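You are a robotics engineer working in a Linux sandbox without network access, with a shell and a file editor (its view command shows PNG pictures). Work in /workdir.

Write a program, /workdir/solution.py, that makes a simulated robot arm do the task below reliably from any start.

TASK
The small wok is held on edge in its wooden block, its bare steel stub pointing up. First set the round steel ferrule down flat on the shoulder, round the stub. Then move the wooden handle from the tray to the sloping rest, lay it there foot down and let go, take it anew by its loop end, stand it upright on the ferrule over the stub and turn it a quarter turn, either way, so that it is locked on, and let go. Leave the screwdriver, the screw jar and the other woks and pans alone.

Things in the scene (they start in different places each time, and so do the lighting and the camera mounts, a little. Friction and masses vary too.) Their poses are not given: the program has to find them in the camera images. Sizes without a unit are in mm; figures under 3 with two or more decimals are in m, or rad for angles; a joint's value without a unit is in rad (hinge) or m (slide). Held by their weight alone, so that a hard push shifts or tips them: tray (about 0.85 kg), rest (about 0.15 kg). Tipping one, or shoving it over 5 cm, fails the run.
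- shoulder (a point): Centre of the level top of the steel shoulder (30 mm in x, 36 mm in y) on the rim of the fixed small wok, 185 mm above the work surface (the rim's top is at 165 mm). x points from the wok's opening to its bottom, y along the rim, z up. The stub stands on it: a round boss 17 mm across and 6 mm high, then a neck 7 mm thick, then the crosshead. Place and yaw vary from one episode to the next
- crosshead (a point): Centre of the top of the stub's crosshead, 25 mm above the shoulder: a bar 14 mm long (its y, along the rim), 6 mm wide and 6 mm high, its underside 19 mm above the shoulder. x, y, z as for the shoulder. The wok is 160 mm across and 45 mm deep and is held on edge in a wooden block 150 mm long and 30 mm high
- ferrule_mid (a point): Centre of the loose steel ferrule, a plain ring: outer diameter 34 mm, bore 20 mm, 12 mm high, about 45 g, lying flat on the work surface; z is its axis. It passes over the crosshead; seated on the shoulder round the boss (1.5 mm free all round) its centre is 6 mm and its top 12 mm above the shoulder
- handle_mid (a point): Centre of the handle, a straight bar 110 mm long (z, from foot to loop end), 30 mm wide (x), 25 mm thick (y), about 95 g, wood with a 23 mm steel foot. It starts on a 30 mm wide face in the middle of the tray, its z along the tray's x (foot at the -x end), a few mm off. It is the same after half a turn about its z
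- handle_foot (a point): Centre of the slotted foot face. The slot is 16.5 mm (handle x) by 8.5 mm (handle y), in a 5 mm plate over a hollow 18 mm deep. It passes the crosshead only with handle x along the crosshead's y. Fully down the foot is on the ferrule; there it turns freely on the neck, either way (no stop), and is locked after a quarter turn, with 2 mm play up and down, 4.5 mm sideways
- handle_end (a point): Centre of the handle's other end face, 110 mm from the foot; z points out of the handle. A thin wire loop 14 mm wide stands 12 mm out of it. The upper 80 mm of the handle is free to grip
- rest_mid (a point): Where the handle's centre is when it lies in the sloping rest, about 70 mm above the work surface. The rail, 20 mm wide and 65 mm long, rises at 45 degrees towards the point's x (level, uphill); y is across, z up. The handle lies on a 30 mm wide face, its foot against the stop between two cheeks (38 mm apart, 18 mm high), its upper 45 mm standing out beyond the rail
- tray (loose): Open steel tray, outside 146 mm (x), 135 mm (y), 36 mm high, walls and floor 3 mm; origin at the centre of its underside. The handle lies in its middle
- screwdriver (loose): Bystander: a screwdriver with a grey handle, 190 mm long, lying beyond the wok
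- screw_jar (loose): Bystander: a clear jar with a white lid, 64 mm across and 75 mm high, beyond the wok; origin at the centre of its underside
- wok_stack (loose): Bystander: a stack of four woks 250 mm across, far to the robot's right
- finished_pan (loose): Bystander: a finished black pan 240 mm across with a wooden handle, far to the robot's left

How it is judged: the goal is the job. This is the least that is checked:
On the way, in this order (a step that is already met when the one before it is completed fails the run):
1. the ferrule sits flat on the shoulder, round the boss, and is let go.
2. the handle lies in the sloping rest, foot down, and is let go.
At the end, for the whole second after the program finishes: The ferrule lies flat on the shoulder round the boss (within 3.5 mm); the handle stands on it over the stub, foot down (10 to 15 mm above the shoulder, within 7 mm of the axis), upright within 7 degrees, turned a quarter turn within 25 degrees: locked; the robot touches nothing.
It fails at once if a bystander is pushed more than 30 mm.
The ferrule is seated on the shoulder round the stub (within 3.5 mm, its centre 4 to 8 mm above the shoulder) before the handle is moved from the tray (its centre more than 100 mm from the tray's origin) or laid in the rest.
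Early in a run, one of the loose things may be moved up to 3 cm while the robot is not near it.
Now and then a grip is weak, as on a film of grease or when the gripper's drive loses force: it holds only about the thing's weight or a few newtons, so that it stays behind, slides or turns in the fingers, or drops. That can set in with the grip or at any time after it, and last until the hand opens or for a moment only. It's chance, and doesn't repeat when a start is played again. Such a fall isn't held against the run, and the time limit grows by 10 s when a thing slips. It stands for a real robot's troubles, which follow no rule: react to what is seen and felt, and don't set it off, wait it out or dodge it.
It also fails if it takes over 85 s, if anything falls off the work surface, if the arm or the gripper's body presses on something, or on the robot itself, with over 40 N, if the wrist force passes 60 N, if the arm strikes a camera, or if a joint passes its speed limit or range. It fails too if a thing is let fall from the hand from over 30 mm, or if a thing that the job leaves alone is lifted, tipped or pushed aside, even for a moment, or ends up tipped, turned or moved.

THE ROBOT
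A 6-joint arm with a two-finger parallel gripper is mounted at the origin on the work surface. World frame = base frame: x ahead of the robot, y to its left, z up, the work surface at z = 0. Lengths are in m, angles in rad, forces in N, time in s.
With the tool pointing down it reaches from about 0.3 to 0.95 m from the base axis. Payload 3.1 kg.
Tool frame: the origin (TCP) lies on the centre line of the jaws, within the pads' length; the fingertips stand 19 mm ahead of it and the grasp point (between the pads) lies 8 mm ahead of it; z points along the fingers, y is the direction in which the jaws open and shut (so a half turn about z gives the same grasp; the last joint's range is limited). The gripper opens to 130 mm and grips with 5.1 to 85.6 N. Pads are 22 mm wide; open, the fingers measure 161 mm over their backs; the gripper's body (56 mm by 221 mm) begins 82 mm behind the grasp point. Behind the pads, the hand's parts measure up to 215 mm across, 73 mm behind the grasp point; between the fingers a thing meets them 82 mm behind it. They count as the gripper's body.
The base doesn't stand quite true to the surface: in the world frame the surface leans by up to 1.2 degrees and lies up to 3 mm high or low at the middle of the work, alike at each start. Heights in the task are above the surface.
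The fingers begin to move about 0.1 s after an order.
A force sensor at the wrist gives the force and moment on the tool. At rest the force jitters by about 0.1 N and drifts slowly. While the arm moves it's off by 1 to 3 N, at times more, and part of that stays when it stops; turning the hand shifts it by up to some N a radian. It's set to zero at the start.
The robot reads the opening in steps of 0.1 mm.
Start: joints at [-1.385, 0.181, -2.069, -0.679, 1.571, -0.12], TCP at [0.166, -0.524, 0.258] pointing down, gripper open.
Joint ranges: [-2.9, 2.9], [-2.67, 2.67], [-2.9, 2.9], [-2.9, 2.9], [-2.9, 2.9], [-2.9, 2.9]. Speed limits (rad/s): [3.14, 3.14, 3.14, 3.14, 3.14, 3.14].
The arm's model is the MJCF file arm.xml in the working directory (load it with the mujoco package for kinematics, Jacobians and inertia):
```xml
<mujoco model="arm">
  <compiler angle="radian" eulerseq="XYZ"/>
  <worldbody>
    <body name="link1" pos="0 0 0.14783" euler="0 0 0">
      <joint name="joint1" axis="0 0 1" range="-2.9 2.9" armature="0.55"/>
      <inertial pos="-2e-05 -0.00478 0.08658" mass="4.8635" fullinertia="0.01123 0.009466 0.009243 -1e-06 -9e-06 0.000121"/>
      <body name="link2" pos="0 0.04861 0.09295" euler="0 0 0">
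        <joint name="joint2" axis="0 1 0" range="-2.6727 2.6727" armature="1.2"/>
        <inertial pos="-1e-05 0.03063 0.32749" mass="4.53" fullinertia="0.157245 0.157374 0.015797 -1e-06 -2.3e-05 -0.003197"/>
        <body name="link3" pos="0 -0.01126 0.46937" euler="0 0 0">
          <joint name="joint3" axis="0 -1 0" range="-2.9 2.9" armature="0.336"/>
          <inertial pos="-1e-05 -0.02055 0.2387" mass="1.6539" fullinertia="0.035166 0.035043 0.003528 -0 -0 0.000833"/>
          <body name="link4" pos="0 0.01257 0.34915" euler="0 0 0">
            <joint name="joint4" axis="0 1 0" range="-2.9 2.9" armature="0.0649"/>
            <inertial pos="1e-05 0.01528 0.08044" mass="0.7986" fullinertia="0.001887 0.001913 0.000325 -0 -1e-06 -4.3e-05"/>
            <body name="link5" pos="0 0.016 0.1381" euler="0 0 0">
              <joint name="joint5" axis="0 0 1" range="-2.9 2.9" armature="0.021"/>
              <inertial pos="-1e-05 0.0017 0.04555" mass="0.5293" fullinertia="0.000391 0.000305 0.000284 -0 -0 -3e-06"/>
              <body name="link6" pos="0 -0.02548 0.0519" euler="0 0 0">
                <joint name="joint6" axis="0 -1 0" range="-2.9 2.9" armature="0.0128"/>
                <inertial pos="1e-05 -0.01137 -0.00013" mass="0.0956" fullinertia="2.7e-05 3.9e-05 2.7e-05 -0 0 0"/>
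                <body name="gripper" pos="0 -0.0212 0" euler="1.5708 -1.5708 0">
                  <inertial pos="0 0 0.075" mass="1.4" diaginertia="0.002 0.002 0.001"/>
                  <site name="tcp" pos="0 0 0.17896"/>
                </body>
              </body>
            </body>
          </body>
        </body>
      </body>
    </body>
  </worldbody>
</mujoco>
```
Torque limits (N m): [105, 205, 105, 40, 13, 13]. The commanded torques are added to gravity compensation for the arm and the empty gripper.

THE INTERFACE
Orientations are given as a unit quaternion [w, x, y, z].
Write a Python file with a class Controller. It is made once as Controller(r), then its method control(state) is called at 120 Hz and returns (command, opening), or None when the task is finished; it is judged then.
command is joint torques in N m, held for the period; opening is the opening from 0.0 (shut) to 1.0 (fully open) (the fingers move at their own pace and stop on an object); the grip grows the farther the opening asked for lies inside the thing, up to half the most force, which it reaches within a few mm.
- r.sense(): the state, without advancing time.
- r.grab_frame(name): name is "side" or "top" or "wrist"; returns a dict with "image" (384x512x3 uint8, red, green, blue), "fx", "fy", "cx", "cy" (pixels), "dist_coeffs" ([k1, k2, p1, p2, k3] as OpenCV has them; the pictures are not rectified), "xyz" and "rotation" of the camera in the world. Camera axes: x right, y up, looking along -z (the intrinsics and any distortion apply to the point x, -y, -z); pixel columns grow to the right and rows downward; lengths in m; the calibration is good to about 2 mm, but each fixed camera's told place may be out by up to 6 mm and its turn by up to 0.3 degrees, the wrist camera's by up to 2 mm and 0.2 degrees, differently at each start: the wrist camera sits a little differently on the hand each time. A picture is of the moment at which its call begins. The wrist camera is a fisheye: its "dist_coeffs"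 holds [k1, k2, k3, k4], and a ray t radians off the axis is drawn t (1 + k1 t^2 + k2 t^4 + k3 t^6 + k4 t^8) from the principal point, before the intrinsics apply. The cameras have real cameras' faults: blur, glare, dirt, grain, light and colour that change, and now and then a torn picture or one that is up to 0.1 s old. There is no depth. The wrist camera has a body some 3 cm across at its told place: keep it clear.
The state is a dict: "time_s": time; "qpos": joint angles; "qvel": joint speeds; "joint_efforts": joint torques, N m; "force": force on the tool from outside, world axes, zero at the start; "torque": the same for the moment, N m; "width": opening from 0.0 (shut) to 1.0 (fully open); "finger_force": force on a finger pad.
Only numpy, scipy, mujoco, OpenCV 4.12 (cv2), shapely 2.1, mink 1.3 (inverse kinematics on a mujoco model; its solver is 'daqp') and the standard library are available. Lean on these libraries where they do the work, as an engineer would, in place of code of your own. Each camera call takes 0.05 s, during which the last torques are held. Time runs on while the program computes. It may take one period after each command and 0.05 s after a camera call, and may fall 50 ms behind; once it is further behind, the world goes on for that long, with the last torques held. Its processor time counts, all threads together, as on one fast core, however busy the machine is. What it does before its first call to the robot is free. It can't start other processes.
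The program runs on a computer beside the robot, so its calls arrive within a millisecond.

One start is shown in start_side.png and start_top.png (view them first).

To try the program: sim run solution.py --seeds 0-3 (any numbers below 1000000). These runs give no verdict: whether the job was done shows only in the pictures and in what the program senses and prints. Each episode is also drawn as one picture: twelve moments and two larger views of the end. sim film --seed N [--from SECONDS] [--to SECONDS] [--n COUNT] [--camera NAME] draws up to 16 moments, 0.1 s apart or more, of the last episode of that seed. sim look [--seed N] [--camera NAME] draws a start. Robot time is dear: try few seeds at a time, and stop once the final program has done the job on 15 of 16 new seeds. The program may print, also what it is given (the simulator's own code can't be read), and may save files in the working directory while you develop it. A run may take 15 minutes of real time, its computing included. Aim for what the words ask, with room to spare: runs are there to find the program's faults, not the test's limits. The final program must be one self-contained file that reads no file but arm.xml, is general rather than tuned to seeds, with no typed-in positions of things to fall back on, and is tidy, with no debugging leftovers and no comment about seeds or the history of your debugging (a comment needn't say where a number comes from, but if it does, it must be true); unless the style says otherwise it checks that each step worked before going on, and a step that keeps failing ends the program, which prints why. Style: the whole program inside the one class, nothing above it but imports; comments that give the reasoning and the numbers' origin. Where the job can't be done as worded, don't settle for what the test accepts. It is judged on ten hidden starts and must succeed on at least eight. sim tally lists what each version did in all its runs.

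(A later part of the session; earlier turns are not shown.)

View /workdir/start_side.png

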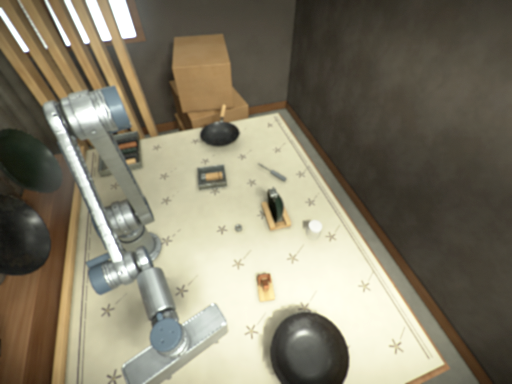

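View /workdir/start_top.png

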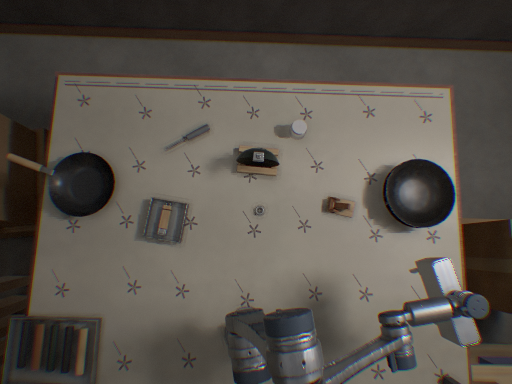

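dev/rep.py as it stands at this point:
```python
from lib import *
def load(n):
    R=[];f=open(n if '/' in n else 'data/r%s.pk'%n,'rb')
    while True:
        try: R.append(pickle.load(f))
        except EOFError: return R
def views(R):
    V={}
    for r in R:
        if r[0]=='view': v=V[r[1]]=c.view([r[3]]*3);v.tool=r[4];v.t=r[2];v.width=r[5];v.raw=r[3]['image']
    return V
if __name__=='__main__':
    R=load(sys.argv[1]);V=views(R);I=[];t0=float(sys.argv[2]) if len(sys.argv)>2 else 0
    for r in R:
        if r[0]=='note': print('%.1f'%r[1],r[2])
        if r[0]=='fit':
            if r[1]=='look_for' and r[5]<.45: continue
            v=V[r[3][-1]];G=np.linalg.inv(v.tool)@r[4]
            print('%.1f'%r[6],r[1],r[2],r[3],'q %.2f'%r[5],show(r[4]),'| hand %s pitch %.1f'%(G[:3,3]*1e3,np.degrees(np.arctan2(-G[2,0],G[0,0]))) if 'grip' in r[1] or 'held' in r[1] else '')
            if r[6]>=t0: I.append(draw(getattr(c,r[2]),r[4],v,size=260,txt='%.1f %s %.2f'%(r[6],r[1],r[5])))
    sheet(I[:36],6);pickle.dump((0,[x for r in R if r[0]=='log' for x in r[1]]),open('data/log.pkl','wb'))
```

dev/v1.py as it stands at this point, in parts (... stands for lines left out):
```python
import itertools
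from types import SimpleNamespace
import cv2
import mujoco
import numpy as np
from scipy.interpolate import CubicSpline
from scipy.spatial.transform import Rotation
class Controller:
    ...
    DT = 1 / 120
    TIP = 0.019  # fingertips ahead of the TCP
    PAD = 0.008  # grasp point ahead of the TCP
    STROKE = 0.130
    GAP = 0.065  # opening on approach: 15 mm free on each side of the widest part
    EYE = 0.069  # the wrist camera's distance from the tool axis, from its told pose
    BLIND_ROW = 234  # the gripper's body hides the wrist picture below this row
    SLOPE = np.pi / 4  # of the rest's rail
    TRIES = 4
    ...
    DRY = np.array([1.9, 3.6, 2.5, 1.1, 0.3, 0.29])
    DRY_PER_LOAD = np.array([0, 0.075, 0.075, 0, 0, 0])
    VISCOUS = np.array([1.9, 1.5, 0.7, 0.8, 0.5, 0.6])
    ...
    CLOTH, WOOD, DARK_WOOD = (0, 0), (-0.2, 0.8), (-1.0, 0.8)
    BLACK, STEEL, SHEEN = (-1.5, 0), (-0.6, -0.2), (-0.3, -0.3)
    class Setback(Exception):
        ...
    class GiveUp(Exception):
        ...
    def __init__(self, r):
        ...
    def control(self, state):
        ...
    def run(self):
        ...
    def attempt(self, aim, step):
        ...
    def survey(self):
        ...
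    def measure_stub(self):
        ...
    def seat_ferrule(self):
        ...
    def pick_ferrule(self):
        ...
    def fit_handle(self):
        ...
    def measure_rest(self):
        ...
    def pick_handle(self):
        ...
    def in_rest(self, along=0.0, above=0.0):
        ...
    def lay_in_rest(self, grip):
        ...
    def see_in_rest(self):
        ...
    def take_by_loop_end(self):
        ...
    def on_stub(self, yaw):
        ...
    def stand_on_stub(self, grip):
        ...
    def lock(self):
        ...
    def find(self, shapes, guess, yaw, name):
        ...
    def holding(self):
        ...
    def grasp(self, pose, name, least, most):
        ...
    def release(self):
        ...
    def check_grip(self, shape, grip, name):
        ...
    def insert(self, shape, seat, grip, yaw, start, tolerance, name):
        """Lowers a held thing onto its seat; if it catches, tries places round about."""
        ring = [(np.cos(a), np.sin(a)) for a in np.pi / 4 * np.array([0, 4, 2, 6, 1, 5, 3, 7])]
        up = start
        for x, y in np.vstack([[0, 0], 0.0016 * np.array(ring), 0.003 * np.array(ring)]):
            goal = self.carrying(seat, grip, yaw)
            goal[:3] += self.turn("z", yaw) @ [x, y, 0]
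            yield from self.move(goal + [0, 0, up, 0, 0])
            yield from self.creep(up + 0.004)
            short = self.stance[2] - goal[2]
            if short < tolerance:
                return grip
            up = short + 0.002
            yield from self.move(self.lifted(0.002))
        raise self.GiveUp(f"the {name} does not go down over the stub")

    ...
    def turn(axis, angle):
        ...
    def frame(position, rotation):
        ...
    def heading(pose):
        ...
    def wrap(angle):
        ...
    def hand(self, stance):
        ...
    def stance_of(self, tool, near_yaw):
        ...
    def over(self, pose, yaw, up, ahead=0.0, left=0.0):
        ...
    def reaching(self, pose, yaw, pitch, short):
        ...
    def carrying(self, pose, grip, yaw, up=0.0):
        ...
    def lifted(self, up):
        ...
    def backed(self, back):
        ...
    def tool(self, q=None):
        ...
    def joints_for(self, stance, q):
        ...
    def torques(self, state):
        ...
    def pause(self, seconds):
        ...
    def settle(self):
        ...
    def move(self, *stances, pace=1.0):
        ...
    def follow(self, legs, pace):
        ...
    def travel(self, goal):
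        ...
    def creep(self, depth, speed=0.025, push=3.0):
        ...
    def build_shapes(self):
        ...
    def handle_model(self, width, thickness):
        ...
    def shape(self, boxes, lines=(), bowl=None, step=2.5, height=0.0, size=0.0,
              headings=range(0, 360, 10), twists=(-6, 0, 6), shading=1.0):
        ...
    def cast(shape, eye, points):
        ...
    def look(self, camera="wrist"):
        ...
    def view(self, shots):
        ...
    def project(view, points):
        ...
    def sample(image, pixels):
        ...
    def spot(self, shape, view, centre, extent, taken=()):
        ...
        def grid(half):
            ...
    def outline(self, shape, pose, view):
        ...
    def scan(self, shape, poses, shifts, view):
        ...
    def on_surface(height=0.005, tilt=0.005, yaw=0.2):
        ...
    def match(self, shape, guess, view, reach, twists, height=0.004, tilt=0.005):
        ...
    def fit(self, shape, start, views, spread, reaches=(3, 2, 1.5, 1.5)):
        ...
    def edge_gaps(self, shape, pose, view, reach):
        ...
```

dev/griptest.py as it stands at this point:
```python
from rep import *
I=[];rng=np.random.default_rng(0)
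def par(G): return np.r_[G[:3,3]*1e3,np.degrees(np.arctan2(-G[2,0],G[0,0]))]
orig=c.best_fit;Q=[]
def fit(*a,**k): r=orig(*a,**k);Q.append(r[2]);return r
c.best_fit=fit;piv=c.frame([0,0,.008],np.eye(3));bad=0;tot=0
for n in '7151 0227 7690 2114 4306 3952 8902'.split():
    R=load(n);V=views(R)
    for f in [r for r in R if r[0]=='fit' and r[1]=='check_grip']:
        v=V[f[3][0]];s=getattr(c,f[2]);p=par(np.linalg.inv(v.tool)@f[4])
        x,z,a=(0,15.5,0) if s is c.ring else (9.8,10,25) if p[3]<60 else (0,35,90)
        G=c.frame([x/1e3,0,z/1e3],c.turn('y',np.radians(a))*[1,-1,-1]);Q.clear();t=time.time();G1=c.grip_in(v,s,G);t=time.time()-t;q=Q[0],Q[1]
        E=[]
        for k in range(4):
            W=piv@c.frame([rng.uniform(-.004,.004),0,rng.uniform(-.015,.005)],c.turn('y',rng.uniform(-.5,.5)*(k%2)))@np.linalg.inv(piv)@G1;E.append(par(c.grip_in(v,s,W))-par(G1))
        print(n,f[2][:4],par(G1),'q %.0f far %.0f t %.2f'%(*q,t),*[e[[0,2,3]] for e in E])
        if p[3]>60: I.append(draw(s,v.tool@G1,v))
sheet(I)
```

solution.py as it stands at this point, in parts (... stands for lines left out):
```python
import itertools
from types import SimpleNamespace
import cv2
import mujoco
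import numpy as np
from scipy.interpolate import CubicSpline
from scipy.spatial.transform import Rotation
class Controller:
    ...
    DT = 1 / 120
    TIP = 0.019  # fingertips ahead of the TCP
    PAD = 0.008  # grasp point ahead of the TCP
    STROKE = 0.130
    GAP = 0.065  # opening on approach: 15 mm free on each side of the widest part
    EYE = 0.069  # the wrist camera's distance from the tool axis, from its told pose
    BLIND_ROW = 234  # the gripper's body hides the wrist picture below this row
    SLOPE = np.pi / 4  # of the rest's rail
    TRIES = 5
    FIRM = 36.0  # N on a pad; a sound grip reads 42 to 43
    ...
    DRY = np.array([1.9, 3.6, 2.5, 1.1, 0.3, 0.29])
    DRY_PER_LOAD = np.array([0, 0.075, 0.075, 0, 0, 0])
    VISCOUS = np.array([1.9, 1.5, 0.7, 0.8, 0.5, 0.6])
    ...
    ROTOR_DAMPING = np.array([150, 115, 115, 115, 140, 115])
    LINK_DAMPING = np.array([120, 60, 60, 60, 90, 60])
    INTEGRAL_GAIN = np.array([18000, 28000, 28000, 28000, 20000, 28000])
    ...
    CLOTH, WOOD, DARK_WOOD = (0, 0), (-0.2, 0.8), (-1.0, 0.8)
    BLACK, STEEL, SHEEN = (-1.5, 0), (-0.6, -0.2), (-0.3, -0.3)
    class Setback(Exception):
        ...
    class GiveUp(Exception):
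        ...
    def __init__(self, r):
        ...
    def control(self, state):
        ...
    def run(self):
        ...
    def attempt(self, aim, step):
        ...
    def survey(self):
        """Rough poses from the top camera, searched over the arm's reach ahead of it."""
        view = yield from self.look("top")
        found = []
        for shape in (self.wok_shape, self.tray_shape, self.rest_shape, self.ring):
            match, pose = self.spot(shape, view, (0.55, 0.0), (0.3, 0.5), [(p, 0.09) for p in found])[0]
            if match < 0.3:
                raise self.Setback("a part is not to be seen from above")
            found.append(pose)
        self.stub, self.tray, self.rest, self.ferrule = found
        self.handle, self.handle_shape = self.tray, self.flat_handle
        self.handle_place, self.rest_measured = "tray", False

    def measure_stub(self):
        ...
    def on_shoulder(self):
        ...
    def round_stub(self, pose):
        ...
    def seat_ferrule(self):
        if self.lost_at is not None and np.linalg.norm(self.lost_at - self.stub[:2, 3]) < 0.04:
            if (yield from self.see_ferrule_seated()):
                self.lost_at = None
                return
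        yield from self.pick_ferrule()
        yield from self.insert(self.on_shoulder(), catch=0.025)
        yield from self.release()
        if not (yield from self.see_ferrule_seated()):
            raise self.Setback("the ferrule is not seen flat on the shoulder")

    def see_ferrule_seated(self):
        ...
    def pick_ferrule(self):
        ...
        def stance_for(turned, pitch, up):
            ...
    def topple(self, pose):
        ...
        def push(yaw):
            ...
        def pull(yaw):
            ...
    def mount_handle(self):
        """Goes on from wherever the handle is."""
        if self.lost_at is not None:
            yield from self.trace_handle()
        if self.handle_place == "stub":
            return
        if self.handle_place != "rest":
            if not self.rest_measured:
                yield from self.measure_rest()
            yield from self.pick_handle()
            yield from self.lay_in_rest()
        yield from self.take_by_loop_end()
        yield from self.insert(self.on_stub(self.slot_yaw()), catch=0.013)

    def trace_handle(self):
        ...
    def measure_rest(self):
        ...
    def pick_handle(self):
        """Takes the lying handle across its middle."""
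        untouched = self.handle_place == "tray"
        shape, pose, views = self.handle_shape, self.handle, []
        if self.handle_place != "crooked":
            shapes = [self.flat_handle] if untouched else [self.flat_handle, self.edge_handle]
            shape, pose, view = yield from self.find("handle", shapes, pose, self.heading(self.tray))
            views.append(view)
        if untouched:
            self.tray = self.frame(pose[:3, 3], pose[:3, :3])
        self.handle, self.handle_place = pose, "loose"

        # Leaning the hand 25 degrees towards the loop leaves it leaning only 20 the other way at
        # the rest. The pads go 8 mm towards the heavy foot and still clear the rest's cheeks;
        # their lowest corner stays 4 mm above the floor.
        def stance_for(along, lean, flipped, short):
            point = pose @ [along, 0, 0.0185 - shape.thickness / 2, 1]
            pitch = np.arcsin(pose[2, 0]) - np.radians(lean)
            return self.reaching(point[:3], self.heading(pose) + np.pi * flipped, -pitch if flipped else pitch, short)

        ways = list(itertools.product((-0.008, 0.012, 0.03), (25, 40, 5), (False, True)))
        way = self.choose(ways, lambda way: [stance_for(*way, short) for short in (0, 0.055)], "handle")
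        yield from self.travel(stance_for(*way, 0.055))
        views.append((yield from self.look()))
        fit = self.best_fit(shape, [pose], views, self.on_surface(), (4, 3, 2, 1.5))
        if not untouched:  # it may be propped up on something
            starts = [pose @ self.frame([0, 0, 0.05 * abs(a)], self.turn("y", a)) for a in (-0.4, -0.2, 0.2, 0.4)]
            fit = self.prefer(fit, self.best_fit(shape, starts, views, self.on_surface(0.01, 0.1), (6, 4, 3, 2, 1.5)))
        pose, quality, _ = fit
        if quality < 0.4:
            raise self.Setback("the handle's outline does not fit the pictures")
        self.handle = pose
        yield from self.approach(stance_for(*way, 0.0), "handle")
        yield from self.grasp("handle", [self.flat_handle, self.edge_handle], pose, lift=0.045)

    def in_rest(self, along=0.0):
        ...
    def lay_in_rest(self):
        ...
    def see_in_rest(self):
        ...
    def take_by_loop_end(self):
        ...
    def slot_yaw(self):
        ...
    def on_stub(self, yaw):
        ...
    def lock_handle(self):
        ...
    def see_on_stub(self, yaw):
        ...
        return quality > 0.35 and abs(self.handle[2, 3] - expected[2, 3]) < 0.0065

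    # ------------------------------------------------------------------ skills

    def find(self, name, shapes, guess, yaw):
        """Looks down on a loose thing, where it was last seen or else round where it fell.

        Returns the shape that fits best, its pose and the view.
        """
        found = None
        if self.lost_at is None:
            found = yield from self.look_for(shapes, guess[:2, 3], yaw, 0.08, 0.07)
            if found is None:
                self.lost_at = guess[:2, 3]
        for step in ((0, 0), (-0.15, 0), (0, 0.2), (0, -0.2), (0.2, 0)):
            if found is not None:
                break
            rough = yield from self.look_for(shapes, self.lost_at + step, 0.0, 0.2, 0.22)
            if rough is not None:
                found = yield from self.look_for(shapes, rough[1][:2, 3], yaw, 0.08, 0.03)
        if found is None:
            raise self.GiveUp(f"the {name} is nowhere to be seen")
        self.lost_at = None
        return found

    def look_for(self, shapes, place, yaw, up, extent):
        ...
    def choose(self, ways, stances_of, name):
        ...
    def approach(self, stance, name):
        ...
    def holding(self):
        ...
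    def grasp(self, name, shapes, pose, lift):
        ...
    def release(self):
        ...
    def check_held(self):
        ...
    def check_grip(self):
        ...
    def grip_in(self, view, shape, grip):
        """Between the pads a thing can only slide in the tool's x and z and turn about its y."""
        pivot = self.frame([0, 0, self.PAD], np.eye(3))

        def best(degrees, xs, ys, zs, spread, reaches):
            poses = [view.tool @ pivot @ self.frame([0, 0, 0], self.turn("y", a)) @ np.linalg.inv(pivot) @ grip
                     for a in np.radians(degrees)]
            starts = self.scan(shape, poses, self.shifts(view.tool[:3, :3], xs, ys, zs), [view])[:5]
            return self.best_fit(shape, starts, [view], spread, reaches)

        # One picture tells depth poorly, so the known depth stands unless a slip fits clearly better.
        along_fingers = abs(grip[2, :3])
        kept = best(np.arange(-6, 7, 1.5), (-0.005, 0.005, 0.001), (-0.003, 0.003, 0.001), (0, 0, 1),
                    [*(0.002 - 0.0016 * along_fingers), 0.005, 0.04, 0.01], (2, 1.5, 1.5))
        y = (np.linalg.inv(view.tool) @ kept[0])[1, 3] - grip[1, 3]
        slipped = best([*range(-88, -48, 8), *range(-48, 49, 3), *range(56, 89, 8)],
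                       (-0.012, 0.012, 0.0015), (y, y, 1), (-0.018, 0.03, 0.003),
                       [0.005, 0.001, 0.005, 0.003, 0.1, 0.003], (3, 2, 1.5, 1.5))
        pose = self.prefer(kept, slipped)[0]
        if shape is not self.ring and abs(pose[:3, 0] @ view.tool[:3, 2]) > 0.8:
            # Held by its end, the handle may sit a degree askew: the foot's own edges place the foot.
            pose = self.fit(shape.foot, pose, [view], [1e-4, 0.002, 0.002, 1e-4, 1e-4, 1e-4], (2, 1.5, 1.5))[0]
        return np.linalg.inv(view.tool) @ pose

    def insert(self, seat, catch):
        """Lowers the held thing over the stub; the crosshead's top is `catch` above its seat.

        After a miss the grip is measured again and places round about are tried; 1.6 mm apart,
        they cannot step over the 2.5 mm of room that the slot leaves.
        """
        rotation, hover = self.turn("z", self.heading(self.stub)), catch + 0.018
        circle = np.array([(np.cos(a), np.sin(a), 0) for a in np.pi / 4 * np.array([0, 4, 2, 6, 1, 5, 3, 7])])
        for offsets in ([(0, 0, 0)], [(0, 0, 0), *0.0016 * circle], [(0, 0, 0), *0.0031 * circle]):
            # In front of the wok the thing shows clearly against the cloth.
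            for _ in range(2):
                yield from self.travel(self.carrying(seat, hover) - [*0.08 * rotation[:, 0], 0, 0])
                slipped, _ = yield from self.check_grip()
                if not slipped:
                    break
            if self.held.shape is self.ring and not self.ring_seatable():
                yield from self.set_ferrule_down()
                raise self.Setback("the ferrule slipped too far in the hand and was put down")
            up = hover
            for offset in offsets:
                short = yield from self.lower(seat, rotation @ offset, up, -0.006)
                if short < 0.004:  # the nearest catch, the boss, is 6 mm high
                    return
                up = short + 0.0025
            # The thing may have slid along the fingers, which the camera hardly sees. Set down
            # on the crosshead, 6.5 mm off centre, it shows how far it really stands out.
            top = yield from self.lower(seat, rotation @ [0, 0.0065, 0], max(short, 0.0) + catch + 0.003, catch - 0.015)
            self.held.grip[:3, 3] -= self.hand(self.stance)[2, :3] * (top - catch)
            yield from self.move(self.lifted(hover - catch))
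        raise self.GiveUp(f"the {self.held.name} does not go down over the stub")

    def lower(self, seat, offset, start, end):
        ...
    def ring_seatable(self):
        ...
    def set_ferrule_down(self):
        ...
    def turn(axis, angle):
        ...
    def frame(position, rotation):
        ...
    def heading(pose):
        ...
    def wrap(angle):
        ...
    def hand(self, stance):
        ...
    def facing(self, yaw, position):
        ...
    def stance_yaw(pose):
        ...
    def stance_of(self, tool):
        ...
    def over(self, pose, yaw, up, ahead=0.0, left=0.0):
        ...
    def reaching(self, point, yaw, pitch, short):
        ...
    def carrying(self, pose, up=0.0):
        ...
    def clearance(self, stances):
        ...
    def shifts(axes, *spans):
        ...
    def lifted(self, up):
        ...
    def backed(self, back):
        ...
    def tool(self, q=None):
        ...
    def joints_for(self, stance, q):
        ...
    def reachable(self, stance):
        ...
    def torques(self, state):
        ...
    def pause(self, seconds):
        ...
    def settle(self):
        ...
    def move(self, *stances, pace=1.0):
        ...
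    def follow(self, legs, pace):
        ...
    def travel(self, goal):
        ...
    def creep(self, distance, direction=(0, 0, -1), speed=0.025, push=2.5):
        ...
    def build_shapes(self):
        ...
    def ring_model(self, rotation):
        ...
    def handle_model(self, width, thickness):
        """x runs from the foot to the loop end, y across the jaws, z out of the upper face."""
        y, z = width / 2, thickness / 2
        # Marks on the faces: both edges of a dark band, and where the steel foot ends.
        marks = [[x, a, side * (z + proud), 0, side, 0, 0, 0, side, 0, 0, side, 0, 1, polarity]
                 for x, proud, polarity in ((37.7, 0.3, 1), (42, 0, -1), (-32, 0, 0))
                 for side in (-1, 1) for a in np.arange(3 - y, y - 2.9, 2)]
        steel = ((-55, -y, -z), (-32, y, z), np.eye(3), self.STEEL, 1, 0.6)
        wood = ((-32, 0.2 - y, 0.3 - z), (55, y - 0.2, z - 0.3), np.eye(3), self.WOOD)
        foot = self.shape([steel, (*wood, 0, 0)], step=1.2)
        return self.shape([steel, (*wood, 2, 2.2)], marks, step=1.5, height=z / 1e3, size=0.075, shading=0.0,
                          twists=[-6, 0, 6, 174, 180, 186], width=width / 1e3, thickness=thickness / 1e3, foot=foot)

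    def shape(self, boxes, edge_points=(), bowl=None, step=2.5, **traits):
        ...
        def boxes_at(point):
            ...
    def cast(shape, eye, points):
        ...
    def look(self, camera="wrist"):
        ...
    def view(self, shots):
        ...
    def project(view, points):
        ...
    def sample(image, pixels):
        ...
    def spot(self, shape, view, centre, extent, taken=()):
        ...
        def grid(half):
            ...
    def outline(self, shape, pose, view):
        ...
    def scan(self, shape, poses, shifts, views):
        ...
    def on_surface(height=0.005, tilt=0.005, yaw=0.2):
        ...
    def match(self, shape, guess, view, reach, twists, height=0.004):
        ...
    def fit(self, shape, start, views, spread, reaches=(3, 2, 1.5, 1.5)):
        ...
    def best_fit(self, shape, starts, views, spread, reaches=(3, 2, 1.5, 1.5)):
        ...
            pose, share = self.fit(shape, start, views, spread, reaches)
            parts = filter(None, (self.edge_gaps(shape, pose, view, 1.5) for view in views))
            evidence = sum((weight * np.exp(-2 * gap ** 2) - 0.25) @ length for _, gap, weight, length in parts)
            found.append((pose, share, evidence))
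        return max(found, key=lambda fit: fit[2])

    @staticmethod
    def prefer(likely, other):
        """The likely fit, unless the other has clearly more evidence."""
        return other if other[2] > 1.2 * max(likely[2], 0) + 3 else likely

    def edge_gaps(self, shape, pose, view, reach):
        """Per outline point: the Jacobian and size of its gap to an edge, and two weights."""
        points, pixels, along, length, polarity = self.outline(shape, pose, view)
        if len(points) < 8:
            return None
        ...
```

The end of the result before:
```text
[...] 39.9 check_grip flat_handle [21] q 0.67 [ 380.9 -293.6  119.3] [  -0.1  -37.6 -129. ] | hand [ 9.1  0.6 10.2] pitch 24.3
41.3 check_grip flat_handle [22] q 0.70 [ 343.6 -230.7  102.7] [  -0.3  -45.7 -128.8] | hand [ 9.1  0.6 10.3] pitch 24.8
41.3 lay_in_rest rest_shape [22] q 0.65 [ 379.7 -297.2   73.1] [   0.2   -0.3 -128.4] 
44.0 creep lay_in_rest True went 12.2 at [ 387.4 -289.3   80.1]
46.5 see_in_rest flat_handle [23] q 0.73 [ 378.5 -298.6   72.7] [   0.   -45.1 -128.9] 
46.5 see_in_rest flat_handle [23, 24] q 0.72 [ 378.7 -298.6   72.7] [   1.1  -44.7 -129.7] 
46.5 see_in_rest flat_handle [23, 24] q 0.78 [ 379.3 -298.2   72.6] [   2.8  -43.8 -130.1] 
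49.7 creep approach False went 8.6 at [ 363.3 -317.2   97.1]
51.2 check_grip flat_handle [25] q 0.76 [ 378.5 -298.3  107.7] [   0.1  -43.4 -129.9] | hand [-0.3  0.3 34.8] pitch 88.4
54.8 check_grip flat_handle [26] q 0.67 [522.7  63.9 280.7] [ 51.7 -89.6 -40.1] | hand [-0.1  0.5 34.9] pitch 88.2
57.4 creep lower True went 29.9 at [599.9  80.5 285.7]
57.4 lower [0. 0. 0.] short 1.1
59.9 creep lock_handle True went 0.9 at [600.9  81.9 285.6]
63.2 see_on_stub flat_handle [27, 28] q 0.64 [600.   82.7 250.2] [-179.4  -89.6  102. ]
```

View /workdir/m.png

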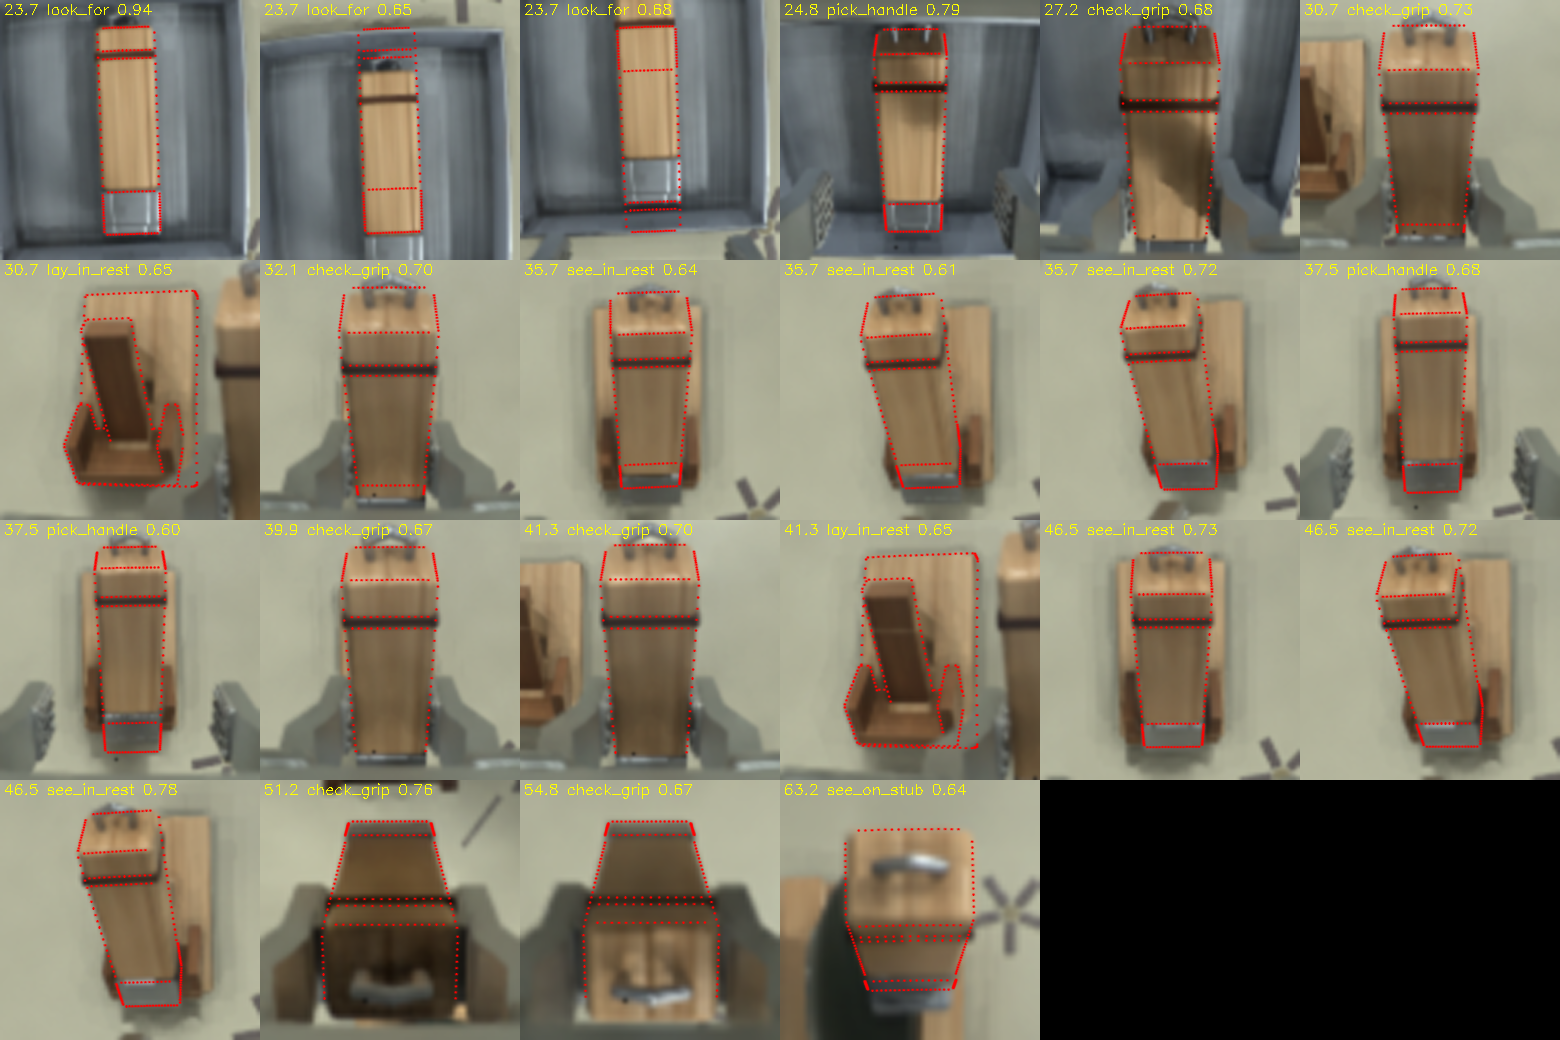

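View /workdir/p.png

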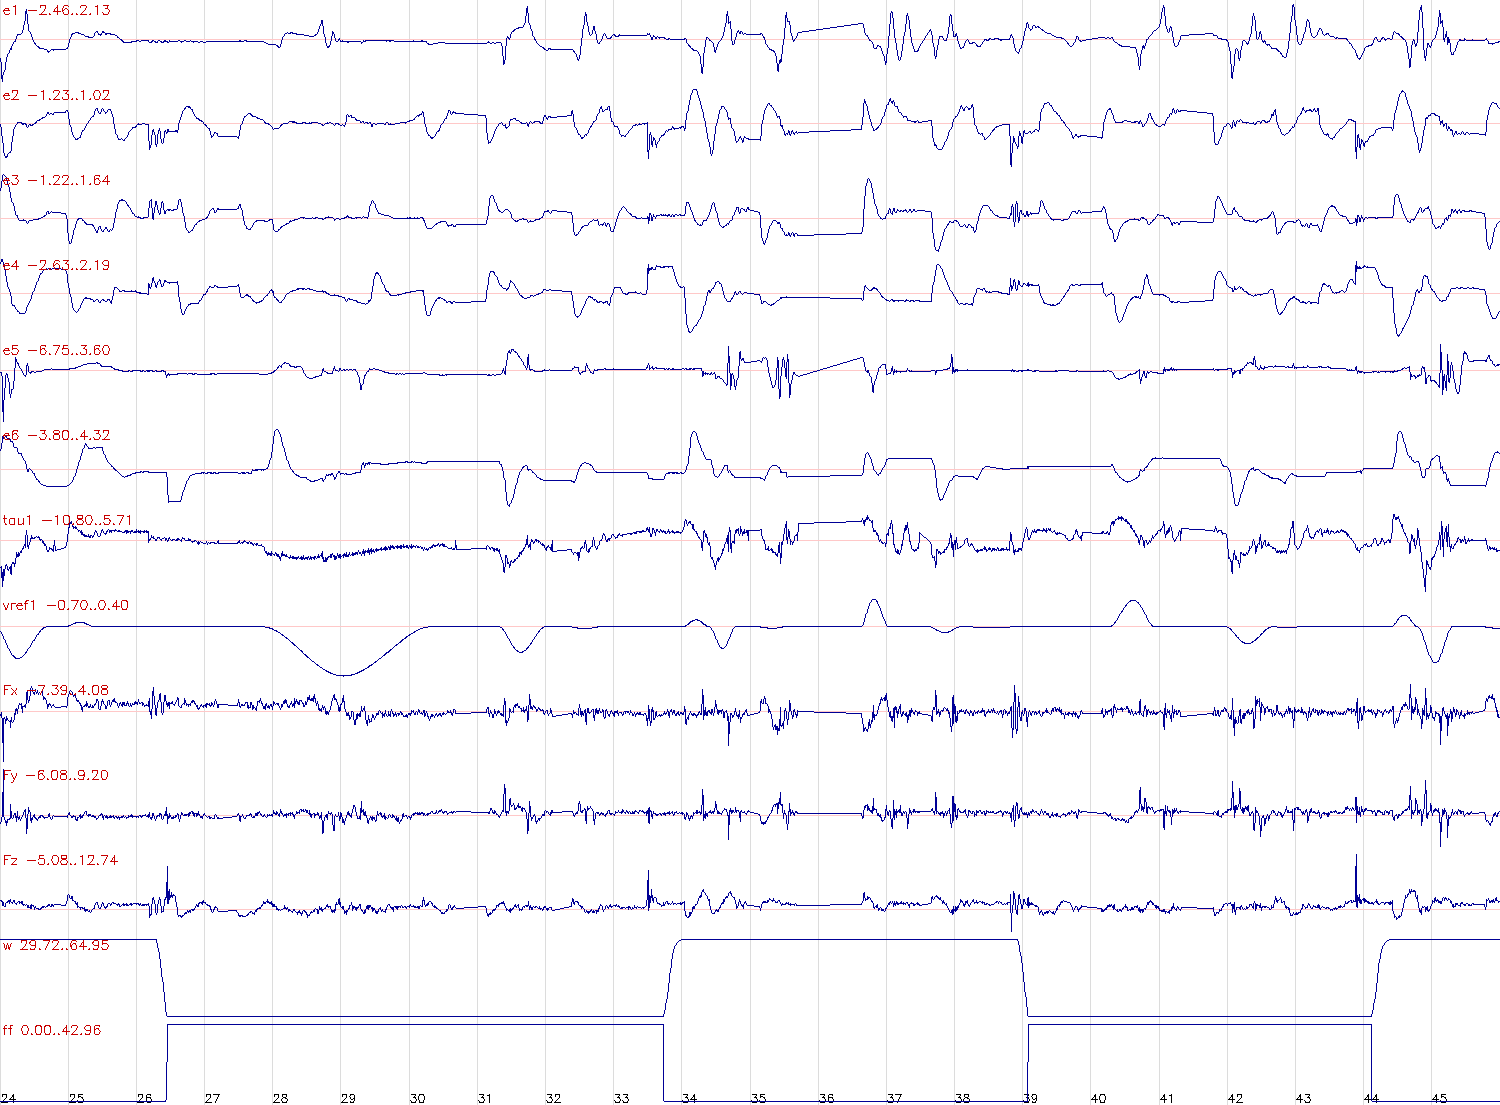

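```bash
cd /workdir; mkdir -p data/a; cp data/r0227.pk data/r7690.pk data/r2114.pk data/r2066.pk data/a/; python - <<'E'
exec(open('dev/ed.py').read())
rep('''        foot = self.shape([steel, (*wood, 0, 0)], step=1.2)
        return self.shape([steel, (*wood, 2, 2.2)],''','''        # The wire loop: two posts and a gable, in the plane of the 30 mm faces.
        roll, loop = self.turn("x", 0 if width > thickness else np.pi / 2), []
        for side in (0, np.pi):
            plane = roll @ self.turn("x", side)
            loop += [((55, 5, -1.2), (63.5, 7.4, 1.2), plane, self.STEEL, 1, 0.5),
                     ((56, -33, -1.2), (58.4, -25.5, 1.2), plane @ self.turn("z", np.pi / 6), self.STEEL, 1, 0.5)]
        foot = self.shape([steel, (*wood, 0, 0)], step=1.2)
        return self.shape([steel, (*wood, 2, 2.2), *loop],''')
between("        along_fingers = abs","        if shape is not self.ring and",'''        spread = [*(0.002 - 0.0016 * abs(grip[2, :3])), 0.005, 0.02, 0.01]
        ys = (-0.003, 0.003, 0.001)
        kept = best([0], (0, 0, 1), ys, (0, 0, 1), spread, (2, 1.5, 1.5))
        near = best(np.arange(-6, 7, 1.5), (-0.005, 0.005, 0.001), ys, (0, 0, 1), spread, (2, 1.5, 1.5))
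        kept = self.prefer(kept, near, 0.05)
        y = (np.linalg.inv(view.tool) @ kept[0])[1, 3] - grip[1, 3]
        slipped = best([*range(-88, -48, 8), *range(-48, 49, 3), *range(56, 89, 8)],
                       (-0.012, 0.012, 0.0015), (y, y, 1), (-0.018, 0.03, 0.003),
                       [0.005, 0.001, 0.005, 0.005, 0.1, 0.01], (3, 2, 1.5, 1.5))
        pose = self.prefer(kept, slipped, 0.25)[0]
''')
rep('''    def prefer(likely, other):
        """The likely fit, unless the other has clearly more evidence."""
        return other if other[2] > 1.2 * max(likely[2], 0) + 3 else likely
''','''    def prefer(likely, other, margin=0.2):
        """The likely fit, unless the other has clearly more evidence."""
        return other if other[2] - likely[2] > margin * (abs(likely[2]) + 15) else likely
''')
rep("        yield from self.insert(self.on_shoulder(), catch=0.025)\n        yield from self.release()\n",'''        # A miss stops the ring at least 6 mm high, on the boss.
        short = yield from self.insert(self.on_shoulder(), catch=0.025, tolerance=0.004)
        self.stub[2, 3] += np.clip(short / 2, -0.0015, 0.0015)  # the touch is a second opinion on its height
        yield from self.release()
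''')
rep("catch=0.013)","catch=0.013, tolerance=0.007)")
rep("def insert(self, seat, catch):","def insert(self, seat, catch, tolerance):")
rep('''                if short < 0.004:  # the nearest catch, the boss, is 6 mm high
                    return
''','''                if short < tolerance:
                    return short
''')
rep("found = yield from self.look_for(shapes, guess[:2, 3], yaw, 0.08, 0.07)","found = yield from self.look_for(shapes[:1], guess[:2, 3], yaw, 0.08, 0.07)")
rep('''            shapes = [self.flat_handle] if untouched else [self.flat_handle, self.edge_handle]
''','''            shapes = [shape, self.edge_handle if shape is self.flat_handle else self.flat_handle]
''')
rep("        Returns the shape that fits best, its pose and the view.","        Unless it fell, it lies as the first shape does. Returns shape, pose and view.")
save()
E
cat > dev/griptest.py <<'E'
from rep import *
I=[]
def par(G): return np.r_[G[:3,3]*1e3,np.degrees(np.arctan2(-G[2,0],G[0,0]))]
orig=c.best_fit;Q=[]
def fit(*a,**k): r=orig(*a,**k);Q.append(r[2]);return r
c.best_fit=fit
for n in sys.argv[1:]:
    R=load(n);V=views(R)
    for f in [r for r in R if r[0]=='fit' and r[1]=='check_grip' and r[2]=='flat_handle']:
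        v=V[f[3][0]];s=getattr(c,f[2]);p=par(np.linalg.inv(v.tool)@f[4])
        x,z,a=(9.8,10,25) if p[3]<60 else (0,35,90)
        G=c.frame([x/1e3,0,z/1e3],c.turn('y',np.radians(a))*[1,-1,-1]);Q.clear();G1=c.grip_in(v,s,G)
        print(n,par(G1),np.array(Q));I.append(draw(s,v.tool@G1,v,230))
sheet(I,7)
E
OMP_NUM_THREADS=1 python dev/griptest.py 0227 7690 2114 2066 4306 3952 8902
```

View /workdir/m.png

```text
0227 [ 9.8  0.9  9.7 26.2] [39.6 41.5 45.9]
0227 [ 9.7  1.6  9.8 26.4] [44.3 45.7 44.9]
0227 [-0.2  0.2 35.  88.2] [28.8 28.8 35.2]
0227 [ 0.3  1.1 34.9 87.6] [15.1 26.8 31.1]
7690 [10.   1.1 10.1 25.4] [43.2 44.8 52.6]
7690 [10.   1.6  9.8 25. ] [47.8 49.4 51.8]
7690 [ 0.5  0.8 35.1 87.6] [36.3 42.  46.2]
7690 [ 0.4  0.5 35.  87.8] [25.3 46.2 49.3]
7690 [ 0.5  0.5 35.  87.7] [24.1 46.4 47.3]
2114 [ 9.6  0.6 10.1 26. ] [54.4 54.6 57. ]
2114 [ 9.7  0.2  9.8 26.4] [55.6 56.5 56.1]
2114 [-1.3  0.3 35.  88.1] [47.8 47.4 47.9]
2114 [-0.9  0.7 35.1 87.8] [50.1 51.7 53.5]
2066 [ 9.6  0.5 10.  25.8] [43.8 43.9 43.8]
2066 [ 9.7  0.4 10.  26.5] [44.  43.8 52. ]
2066 [ 9.6  0.2 10.  26.4] [40.2 40.  47.4]
2066 [ 9.4  0.6 10.4 25.1] [35.7 36.  43. ]
2066 [ 9.4  0.6 10.4 25.4] [39.6 38.3 49.4]
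2066 [-0.3  0.3 35.  88.4] [53.8 53.9 56.4]
2066 [ 0.   0.4 35.1 88. ] [17.9 33.3 43. ]
4306 [10.2  1.   9.8 28. ] [41.9 45.1 47.7]
4306 [ 9.6  1.   9.3 27.3] [31.4 59.7 61.3]
4306 [-0.5  1.  35.  88.6] [55.6 55.4 52. ]
4306 [-1.1  0.7 35.  88.5] [43.6 46.2 45.3]
3952 [ 9.6  1.  10.  26.1] [56.  59.4 58. ]
3952 [ 9.8  1.1 10.6 20. ] [26.7 47.5 51.9]
3952 [-1.5  0.3 34.9 88.2] [49.  49.3 51.8]
3952 [-0.9  0.8 35.  87.8] [24.8 28.2 25.5]
8902 [10.8  1.7  9.8 26.9] [35.6 38.6 37.9]
8902 [10.7  1.4  9.6 27. ] [27.4 30.6 30.8]
8902 [ 4.2  1.4 35.  88.5] [18.5 41.9 42.8]
8902 [ 3.7  0.6 35.  88.4] [12.5 23.9 24.6]
```

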